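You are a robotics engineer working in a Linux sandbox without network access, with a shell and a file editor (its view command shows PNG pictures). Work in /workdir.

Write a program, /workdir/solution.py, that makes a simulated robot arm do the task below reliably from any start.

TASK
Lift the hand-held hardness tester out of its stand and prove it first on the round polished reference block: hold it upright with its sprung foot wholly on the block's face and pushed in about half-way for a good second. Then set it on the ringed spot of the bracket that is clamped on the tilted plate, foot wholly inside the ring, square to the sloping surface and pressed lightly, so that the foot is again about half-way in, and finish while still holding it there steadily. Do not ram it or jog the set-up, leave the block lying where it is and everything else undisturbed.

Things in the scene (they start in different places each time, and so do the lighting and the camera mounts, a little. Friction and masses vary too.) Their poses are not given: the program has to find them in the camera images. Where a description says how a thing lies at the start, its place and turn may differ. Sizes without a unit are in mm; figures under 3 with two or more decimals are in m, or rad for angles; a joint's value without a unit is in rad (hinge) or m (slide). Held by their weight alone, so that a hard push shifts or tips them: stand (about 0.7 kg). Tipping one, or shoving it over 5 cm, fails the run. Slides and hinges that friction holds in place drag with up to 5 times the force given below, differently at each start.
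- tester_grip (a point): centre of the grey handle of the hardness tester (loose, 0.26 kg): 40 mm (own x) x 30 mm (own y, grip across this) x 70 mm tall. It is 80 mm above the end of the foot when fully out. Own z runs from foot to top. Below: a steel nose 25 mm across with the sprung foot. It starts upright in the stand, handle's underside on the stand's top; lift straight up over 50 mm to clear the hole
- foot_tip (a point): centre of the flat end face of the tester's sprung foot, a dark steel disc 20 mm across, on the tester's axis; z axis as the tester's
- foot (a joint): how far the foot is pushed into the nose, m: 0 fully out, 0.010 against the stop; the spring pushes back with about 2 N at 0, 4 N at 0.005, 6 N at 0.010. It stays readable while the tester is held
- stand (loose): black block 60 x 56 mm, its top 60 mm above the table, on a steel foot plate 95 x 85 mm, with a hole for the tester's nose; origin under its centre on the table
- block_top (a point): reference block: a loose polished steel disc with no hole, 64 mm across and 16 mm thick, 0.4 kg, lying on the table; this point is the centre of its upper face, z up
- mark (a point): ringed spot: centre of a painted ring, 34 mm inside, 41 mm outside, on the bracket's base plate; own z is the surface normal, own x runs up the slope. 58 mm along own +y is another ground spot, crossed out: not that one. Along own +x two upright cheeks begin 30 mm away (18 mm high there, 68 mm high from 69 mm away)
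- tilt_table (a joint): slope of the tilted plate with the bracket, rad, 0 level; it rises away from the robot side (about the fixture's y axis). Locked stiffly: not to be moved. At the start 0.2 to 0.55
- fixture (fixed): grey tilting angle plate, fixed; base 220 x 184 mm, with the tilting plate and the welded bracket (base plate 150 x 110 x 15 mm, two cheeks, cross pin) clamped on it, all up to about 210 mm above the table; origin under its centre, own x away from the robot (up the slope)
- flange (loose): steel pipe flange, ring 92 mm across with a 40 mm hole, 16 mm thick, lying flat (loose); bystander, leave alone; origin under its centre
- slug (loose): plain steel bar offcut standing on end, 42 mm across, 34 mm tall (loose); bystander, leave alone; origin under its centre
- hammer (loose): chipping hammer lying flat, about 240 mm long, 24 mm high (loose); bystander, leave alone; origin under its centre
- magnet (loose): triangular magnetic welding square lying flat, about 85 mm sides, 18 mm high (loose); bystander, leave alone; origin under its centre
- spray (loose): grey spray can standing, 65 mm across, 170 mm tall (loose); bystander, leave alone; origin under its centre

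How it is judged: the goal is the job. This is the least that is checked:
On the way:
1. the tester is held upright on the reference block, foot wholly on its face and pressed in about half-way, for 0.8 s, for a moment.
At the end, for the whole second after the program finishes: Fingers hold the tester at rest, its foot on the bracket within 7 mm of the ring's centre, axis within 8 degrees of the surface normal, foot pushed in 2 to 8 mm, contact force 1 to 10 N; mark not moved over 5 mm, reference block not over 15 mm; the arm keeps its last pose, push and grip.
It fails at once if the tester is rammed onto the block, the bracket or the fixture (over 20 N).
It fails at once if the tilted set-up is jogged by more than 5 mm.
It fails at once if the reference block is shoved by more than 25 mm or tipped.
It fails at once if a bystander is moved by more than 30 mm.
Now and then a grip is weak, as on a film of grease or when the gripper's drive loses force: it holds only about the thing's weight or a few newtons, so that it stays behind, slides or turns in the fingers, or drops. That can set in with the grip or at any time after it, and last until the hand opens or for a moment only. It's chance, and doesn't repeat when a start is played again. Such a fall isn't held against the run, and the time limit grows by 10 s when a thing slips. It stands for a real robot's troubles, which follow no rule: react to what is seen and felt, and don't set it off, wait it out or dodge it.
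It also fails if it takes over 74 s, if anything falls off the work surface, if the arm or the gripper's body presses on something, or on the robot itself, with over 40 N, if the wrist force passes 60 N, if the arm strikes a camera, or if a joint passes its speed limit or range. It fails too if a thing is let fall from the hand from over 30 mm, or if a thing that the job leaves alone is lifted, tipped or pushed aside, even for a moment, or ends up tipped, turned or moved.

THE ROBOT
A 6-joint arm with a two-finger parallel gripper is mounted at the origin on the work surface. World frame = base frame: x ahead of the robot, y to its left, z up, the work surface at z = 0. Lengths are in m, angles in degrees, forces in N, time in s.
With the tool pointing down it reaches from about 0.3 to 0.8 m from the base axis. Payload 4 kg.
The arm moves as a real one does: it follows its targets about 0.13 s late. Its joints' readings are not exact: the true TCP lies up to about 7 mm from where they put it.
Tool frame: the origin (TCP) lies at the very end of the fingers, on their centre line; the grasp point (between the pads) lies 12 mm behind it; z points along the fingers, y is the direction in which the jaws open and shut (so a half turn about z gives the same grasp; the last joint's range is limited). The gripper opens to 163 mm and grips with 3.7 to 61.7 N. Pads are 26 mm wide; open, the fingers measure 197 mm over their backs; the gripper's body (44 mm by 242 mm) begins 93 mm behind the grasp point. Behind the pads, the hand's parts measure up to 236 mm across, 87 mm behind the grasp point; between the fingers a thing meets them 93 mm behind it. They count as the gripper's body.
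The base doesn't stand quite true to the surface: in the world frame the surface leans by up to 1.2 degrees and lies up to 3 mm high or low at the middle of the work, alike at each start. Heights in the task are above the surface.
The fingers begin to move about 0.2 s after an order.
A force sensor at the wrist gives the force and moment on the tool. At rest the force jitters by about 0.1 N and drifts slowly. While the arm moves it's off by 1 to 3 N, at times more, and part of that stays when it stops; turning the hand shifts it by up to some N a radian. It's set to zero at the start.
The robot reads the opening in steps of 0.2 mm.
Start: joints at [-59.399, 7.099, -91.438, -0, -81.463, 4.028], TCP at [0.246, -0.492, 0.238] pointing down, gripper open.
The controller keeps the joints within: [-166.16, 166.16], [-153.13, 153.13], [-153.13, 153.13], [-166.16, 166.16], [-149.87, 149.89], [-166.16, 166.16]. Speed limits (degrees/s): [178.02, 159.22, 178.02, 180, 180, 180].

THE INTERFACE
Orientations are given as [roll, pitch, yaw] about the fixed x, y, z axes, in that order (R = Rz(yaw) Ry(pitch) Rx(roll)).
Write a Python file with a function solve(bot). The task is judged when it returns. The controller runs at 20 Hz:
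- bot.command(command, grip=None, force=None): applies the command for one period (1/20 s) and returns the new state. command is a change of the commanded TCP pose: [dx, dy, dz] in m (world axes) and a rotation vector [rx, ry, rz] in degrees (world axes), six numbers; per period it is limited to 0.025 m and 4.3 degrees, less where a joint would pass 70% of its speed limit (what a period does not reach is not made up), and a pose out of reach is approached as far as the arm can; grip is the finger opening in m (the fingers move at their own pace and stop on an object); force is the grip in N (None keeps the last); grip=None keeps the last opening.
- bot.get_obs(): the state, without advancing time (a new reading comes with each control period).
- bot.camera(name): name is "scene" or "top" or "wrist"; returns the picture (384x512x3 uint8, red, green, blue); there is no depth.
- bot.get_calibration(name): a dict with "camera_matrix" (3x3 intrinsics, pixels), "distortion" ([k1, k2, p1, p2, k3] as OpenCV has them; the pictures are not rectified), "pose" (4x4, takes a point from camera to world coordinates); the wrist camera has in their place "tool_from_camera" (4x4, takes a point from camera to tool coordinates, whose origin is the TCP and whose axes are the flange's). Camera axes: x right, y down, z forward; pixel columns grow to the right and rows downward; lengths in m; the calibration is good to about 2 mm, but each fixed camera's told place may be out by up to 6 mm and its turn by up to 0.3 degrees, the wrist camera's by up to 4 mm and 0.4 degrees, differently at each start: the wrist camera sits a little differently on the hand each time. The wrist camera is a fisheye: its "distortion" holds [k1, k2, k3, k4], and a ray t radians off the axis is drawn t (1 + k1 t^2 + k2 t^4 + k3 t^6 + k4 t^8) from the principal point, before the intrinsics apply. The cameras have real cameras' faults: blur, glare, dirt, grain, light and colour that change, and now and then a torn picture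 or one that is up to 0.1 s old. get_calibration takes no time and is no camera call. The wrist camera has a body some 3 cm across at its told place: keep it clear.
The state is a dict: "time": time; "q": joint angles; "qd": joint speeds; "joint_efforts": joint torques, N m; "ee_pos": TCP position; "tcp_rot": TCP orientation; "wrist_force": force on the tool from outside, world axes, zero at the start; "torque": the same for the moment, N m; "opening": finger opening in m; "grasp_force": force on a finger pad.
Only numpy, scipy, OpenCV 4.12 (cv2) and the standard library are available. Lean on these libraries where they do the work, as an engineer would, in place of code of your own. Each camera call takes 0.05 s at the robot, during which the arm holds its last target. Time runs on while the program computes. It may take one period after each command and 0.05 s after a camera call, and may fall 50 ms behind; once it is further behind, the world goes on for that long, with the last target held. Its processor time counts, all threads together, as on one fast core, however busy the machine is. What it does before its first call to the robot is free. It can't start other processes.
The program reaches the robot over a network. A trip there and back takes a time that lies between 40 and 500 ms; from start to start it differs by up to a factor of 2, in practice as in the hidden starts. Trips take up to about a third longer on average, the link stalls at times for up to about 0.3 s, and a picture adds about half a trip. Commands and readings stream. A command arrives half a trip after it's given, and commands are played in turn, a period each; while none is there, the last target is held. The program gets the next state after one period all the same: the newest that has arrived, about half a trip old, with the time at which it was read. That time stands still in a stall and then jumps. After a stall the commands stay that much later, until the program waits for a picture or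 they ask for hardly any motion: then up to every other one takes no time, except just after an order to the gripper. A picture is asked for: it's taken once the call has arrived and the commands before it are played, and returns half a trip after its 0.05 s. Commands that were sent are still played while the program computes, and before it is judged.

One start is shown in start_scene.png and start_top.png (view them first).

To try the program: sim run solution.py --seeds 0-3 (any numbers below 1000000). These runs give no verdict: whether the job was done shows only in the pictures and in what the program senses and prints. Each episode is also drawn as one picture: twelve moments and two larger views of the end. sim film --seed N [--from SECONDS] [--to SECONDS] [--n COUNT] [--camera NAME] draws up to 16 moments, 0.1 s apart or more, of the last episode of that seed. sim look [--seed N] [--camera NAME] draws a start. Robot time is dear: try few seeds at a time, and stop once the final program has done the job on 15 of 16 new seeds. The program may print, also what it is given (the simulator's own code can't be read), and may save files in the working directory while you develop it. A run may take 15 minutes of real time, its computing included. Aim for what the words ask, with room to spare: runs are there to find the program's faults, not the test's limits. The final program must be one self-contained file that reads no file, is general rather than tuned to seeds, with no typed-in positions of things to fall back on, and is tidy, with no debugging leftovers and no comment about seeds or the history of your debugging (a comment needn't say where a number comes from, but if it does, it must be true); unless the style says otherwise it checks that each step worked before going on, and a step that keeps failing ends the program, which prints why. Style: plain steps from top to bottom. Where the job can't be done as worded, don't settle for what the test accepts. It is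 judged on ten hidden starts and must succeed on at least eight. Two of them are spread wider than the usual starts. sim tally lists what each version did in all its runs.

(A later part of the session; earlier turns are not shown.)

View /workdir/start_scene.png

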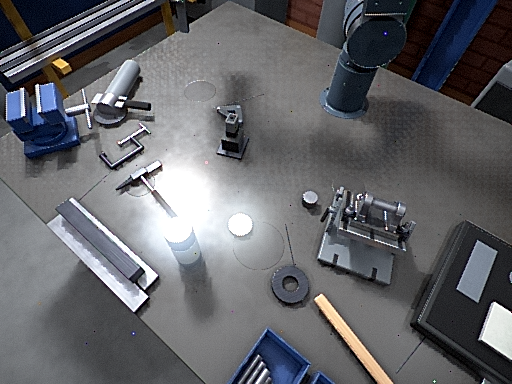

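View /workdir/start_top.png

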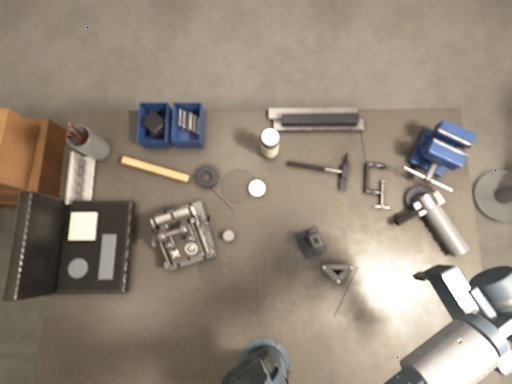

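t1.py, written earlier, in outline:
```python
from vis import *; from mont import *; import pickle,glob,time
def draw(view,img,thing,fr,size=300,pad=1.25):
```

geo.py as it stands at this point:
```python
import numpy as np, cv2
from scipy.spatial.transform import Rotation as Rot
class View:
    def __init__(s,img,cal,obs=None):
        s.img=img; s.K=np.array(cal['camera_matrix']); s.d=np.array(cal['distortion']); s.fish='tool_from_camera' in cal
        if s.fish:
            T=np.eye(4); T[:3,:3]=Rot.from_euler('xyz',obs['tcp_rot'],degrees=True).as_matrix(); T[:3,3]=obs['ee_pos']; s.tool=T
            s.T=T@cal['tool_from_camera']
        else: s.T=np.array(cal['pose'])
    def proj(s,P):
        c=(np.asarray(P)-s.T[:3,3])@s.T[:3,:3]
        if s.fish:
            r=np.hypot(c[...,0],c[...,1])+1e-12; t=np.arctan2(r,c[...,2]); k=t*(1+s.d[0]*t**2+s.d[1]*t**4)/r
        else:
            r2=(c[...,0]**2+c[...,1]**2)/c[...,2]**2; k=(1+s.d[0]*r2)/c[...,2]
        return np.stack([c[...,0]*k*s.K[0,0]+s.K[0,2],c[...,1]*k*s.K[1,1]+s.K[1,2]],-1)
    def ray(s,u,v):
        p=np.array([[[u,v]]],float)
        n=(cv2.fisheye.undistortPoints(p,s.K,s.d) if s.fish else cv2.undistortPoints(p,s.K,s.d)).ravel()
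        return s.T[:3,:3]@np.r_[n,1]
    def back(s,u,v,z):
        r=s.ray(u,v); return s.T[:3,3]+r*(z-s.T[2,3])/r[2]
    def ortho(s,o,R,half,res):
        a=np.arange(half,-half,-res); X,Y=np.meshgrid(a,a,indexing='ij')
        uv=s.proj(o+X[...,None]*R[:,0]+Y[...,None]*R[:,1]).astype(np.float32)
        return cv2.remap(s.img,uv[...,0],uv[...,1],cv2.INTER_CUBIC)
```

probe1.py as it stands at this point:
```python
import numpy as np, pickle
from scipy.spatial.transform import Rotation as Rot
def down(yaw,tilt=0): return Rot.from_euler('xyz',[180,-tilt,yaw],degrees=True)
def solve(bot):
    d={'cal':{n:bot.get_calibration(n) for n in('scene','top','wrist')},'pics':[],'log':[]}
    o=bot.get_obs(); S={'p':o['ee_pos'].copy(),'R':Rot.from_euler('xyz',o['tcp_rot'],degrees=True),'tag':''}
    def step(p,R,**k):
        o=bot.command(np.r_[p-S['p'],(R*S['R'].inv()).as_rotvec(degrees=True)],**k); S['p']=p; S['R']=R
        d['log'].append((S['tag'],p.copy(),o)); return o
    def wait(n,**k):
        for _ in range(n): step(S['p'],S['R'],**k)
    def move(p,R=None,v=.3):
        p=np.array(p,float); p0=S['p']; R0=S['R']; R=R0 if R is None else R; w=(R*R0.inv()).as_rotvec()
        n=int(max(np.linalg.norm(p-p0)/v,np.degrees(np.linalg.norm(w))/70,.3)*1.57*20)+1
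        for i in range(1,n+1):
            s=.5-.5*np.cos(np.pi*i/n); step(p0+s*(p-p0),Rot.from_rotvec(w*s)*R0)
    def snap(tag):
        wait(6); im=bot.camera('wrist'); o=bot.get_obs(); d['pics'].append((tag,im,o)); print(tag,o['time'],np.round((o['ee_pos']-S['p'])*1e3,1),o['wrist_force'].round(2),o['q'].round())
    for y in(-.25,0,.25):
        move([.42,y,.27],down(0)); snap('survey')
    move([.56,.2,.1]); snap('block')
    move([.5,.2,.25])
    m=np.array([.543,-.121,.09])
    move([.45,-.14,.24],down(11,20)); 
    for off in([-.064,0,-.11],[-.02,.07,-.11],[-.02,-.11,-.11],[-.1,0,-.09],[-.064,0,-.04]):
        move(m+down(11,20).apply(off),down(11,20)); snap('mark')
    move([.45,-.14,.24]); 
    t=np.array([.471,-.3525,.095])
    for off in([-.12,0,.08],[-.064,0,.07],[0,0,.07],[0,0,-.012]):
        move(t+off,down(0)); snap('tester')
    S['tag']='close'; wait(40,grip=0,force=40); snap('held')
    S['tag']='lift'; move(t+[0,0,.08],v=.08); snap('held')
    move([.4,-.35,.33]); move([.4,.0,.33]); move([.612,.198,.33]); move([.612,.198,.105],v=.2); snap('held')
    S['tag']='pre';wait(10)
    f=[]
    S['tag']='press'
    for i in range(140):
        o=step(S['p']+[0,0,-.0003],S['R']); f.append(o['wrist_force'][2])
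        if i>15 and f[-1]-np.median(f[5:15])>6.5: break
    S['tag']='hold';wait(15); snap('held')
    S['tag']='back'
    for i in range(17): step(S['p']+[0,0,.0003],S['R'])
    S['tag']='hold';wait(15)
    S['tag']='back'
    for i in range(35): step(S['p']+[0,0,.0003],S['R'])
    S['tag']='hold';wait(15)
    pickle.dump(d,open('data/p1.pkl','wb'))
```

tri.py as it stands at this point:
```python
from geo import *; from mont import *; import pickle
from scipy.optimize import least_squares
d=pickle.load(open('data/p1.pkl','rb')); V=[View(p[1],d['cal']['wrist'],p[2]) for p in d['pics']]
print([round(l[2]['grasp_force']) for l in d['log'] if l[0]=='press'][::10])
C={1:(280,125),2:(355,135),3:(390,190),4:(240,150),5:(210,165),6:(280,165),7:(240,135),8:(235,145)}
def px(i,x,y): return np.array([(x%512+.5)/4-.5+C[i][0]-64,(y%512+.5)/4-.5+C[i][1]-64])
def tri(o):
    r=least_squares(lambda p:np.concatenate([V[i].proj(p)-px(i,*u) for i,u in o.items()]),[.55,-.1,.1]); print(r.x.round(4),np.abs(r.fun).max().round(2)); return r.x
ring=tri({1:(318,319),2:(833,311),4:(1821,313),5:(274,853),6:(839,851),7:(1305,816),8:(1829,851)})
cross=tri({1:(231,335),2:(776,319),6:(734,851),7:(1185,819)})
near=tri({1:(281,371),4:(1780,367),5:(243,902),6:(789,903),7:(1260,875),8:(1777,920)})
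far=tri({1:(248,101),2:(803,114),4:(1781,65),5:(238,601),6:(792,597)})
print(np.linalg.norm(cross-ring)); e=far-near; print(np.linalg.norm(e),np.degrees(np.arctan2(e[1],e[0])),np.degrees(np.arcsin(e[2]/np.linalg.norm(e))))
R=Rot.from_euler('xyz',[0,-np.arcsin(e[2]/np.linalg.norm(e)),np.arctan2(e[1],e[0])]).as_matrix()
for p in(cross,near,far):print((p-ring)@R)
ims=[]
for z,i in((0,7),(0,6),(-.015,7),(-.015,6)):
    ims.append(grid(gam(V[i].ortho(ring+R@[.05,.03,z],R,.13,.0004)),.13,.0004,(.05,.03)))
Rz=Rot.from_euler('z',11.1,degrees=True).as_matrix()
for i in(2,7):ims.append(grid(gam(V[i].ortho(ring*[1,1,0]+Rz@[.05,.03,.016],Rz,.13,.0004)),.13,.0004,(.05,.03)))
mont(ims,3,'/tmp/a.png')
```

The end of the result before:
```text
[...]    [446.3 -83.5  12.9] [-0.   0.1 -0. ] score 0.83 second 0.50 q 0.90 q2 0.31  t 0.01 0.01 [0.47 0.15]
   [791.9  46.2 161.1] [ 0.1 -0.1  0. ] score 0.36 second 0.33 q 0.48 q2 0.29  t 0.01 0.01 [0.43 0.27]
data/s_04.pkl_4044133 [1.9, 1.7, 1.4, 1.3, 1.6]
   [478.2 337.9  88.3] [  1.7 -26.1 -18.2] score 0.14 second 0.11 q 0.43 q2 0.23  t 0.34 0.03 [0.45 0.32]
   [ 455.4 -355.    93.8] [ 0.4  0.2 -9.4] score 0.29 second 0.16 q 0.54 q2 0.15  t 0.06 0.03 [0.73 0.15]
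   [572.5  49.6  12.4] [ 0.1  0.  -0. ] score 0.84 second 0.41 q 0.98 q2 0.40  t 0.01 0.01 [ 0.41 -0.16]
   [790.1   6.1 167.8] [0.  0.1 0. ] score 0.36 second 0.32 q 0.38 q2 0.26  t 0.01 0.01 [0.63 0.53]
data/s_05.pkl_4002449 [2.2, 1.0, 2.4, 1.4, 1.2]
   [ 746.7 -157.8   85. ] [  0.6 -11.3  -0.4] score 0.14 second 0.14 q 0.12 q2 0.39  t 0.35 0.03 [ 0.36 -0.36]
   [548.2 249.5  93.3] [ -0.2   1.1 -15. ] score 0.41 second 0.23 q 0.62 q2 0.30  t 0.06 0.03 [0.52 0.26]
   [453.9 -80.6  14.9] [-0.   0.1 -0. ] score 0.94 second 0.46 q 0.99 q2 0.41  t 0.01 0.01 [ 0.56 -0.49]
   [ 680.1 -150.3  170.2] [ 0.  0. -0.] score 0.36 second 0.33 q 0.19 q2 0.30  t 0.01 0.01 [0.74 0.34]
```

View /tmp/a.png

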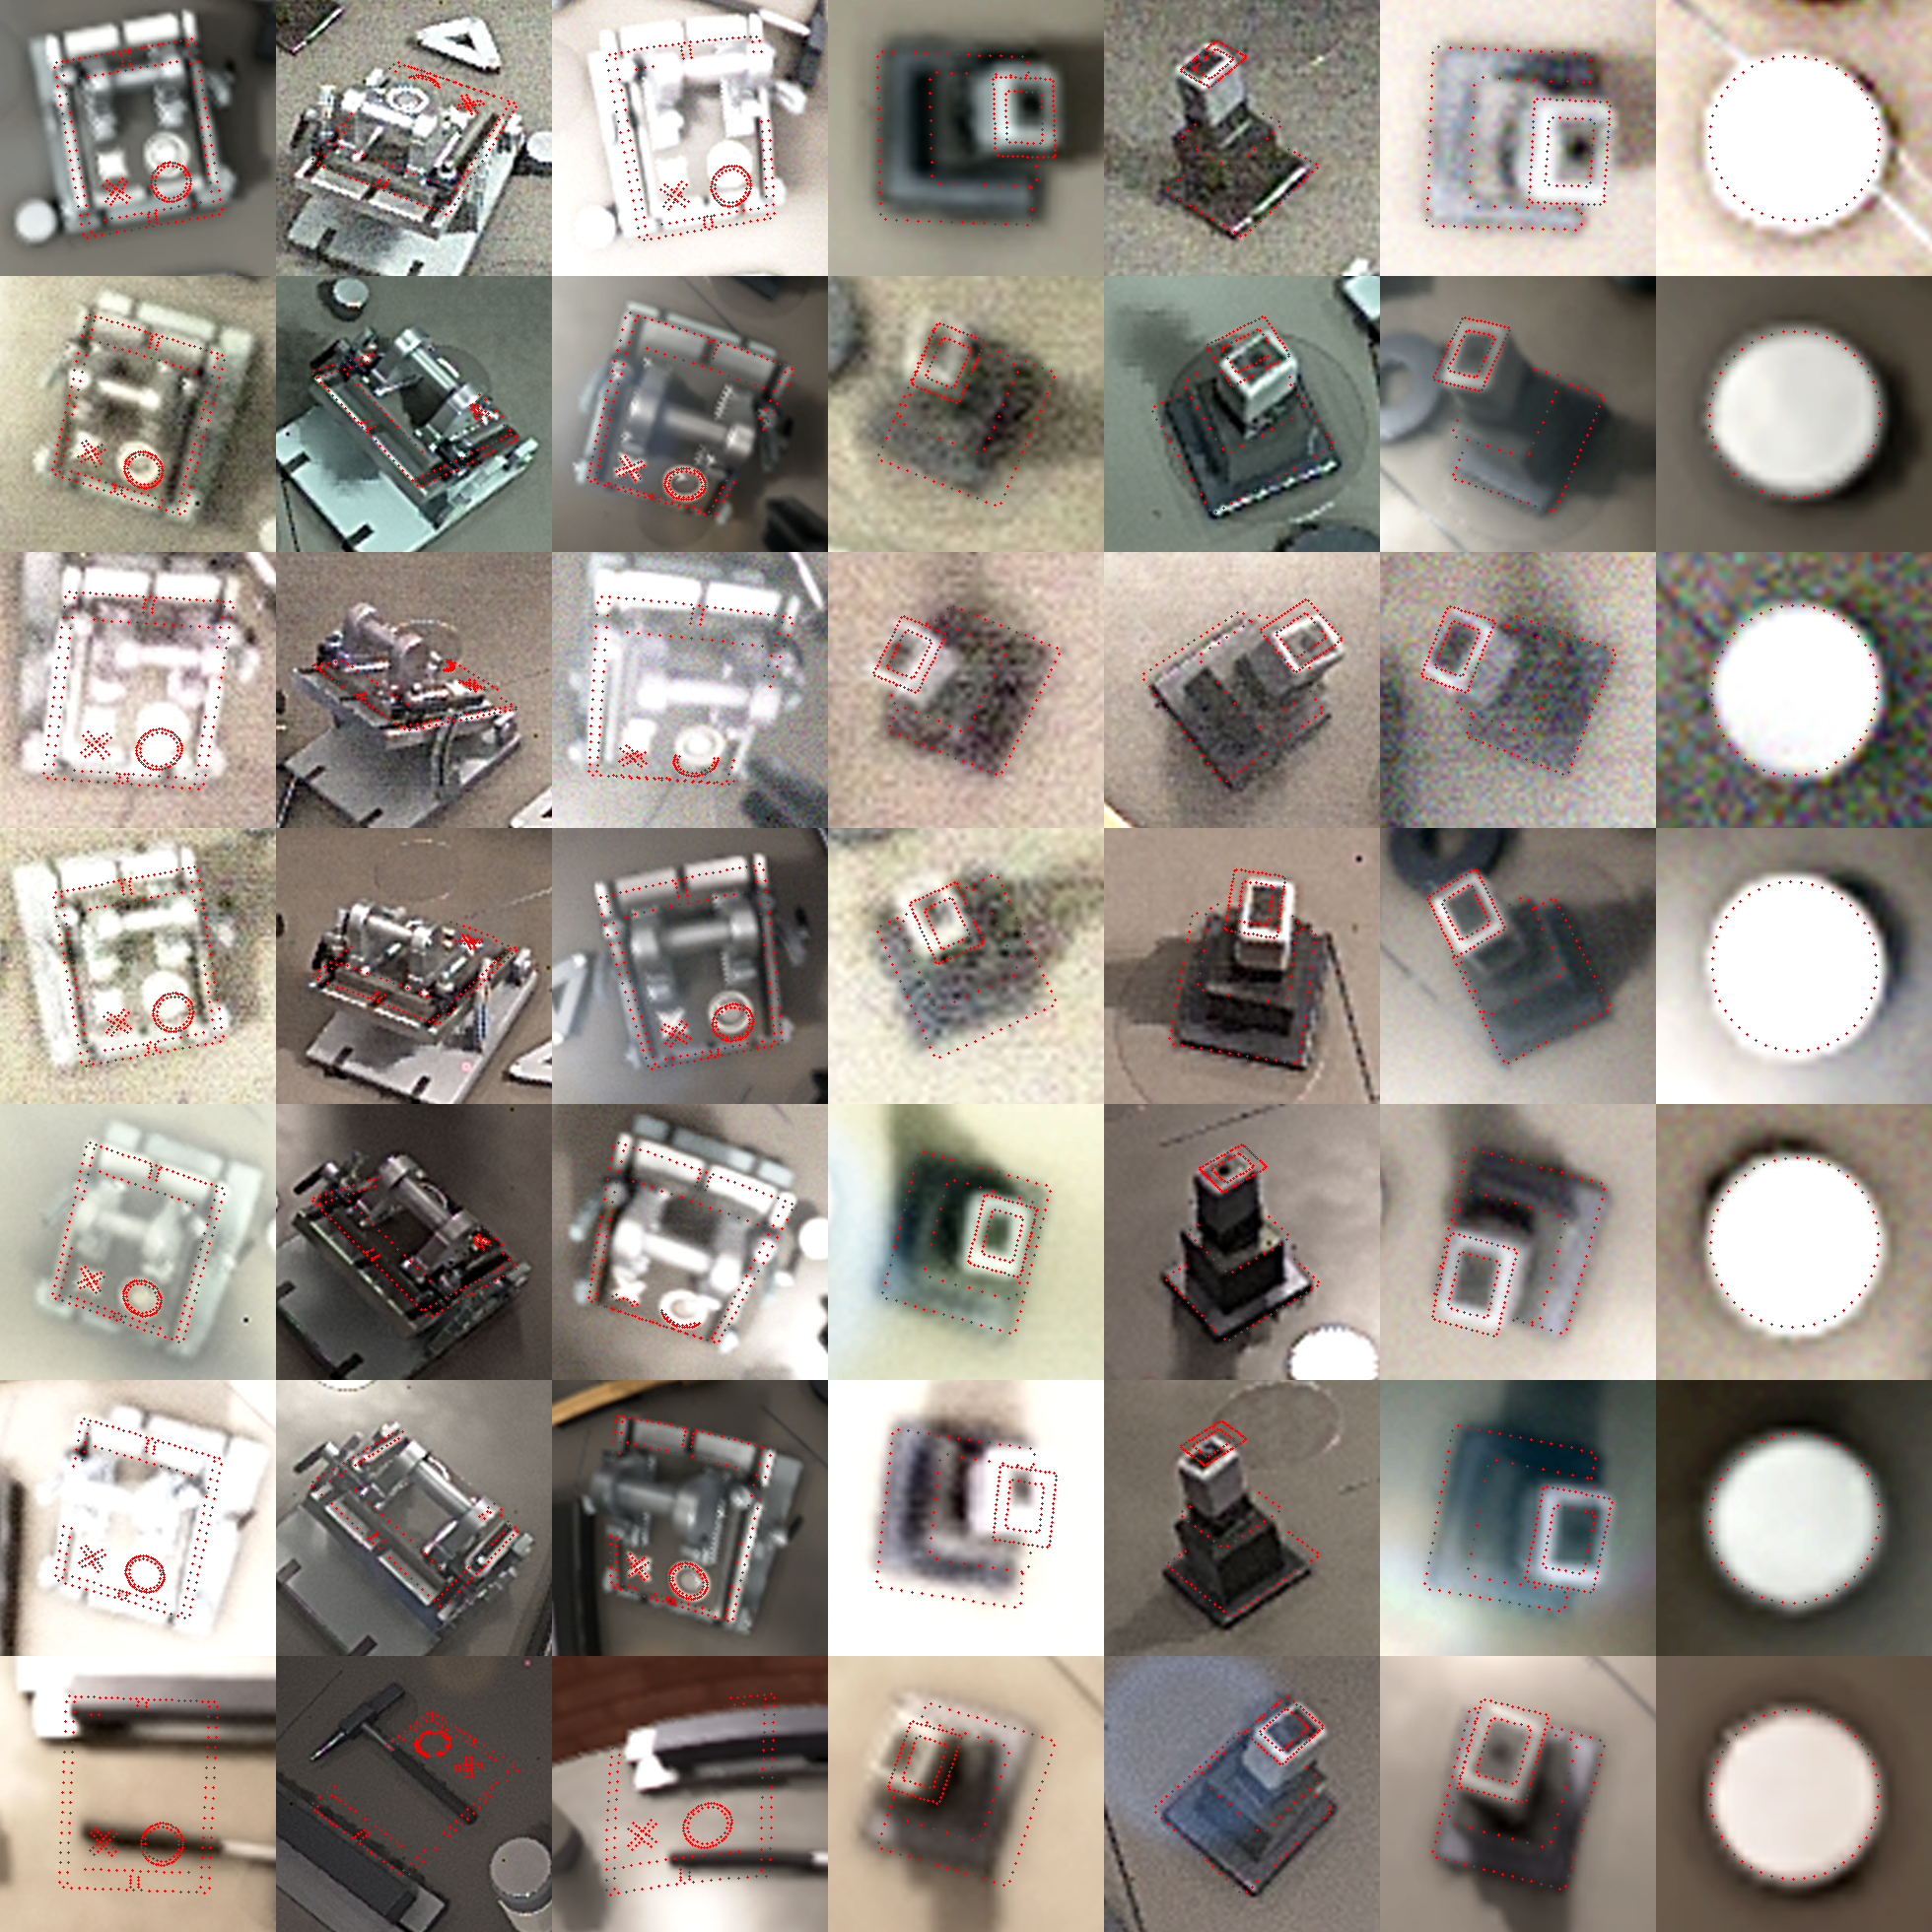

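```bash
cd /workdir; python3 - <<'E'
s=open('probe1.py').read()
a=s.index("    for y in(-.25"); s=s[:a]+'''    two=abs(d['cal']['top']['pose'][0,3]-.3710284)<1e-4
    m,yaw,tilt,t,ty=([.390,.193,.088],-17.6,25.4,[.660,.092,.093],-22) if two else ([.431,-.312,.082],11.8,18,[.619,.100,.093],26)
    R=down(yaw,tilt); m=np.array(m); t=np.array(t)
    move([.33,m[1]*.3-.15,.28],down(0),v=.45)
    for off in([-.02,.07,-.12],[-.02,-.12,-.12],[.0,-.04,-.13],[-.064,-.02,-.04]):
        move(m+R.apply(off),R); snap('mark')
    move(S['p']*[1,1,0]+[0,0,.26]); R=down(ty); move(t+R.apply([-.064,0,-.16]),R,v=.45)
    for off in([-.064,-.02,-.05],[0,0,-.05],[0,0,.012]):
        move(t+R.apply(off),R); wait(1,grip=.08); snap('tester')
    wait(14,grip=0,force=50); move(t+[0,0,.08],v=.12); snap('held')
    pickle.dump(d,open('data/p3_%d.pkl'%two,'wb'))
'''
open('probe3.py','w').write(s)
E
sim run probe3.py --seeds 2; sim run probe3.py --seeds 9
cat > t2.py <<'E'
from t1 import *; import geo
ims=[]
for f,m,yaw,tilt in(('p3_1',[.390,.193,.088],-17.6,25.4),('p3_0',[.431,-.312,.082],11.8,18)):
    d=pickle.load(open(f'data/{f}.pkl','rb')); p=[q for q in d['pics'] if q[0]=='mark']
    V=[View(q[1],d['cal']['wrist'],.7,pose(q[2]['ee_pos'],q[2]['tcp_rot']),.163) for q in p]
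    fr,q=fit(BRACKET,pose(m,(0,-tilt,yaw)),(8,8,8,1,6,5),V); print(fmt(fr),q)
    ims+=[draw(v,q[1],BRACKET,fr,512,1.3) for v,q in zip(V,p)]
    ims+=[draw(v,q[1],Shape(BRACKET.edges,np.array([[(-1,-1,-1),(1,1,.1)]])),fr,512,1.3) for v,q in zip(V,p)]
mont(ims,4,'/tmp/a.png')
E
python3 t2.py
```

View /tmp/a.png

```text
seed 2: ran (15.82 s)
  peaks (forces smoothed over 0.04 s; joint_speed as a share of its limit): {'wrist_N': 3.11, 'joint_speed': 0.61}
  printed:
    mark 3.325 [-0.3 -0.8  0.2] [ 0.21 -0.44  0.4 ] [  57.  -46. -144.  -25.  -76.   80.]
    mark 4.7917 [-0.3 -1.  -0. ] [0.28 0.03 0.08] [  64.   -9. -119.  -27.  -68.   92.]
    mark 5.775 [0.5 1.4 0.5] [ 0.15 -0.3   0.47] [  60.  -22. -128.  -27.  -70.   86.]
    mark 6.85 [-0.3 -1.1 -0.4] [ 0.35 -0.2   0.17] [  62.  -20. -140.  -30.  -59.   95.]
    tester 10.0 [-0.3 -0.4  1.1] [-0.23  0.02  0.47] [ 16.  22. -85.  -0. -73.  38.]
    tester 11.0417 [0.4 1.  0.8] [ 0.14 -0.21  0.03] [ 11.  28. -76.   0. -75.  33.]
    tester 12.0667 [-0.7 -0.1 -0.7] [ 0.41 -0.14  0.09] [ 11.  32. -79.   0. -69.  33.]
    held 14.4833 [-0.1 -0.1  0. ] [ 0.08  0.1  -2.79] [ 11.  27. -74.  -0. -78.  33.]
seed 2 drawn, picture: /workdir/pics/film_10_2.png
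1 run
seed 9: ran (15.74 s)
  peaks (forces smoothed over 0.04 s; joint_speed as a share of its limit): {'wrist_N': 3.52, 'joint_speed': 0.37}
  printed:
    mark 2.9083 [ 0.   1.1 -0.1] [ 0.17  1.11 -0.11] [ -51.    2. -103.   17.  -68.  -68.]
    mark 4.375 [ 0.4 -0.9  0.5] [-0.32  0.32  0.07] [ -36.  -27. -127.   14.  -68.  -52.]
    mark 5.3417 [-0.2  0.9  0.4] [ 0.01 -0.13 -0.27] [ -42.  -14. -115.   16.  -68.  -59.]
    mark 6.4083 [ 0.2 -0.4  0.8] [-0.24  0.11 -0.51] [ -48.   -7. -122.   19.  -57.  -69.]
    tester 9.9333 [ 0.1 -0.3  1.2] [-0.35 -0.02  0.14] [ 13.  12. -97.   0. -71. -13.]
    tester 10.95 [0.5 0.6 1.4] [-0.13 -0.05 -0.05] [ 13.  22. -84.   0. -73. -13.]
    tester 11.975 [-0.5 -0.2 -0.6] [-0.52 -0.18 -0.15] [ 13.  26. -87.   0. -67. -13.]
    held 14.4083 [-0.1 -0.3  0.1] [-0.06  0.09 -3.13] [ 13.  21. -82.  -0. -76. -13.]
seed 9 drawn, picture: /workdir/pics/film_11_9.png
1 run
[389.1 193.2  90.6] [ -0.7 -23.  -16.9] 0.6253636053075681
[ 437.1 -310.2   87.1] [  0.8 -16.4  10.5] 0.6190898959510854
```

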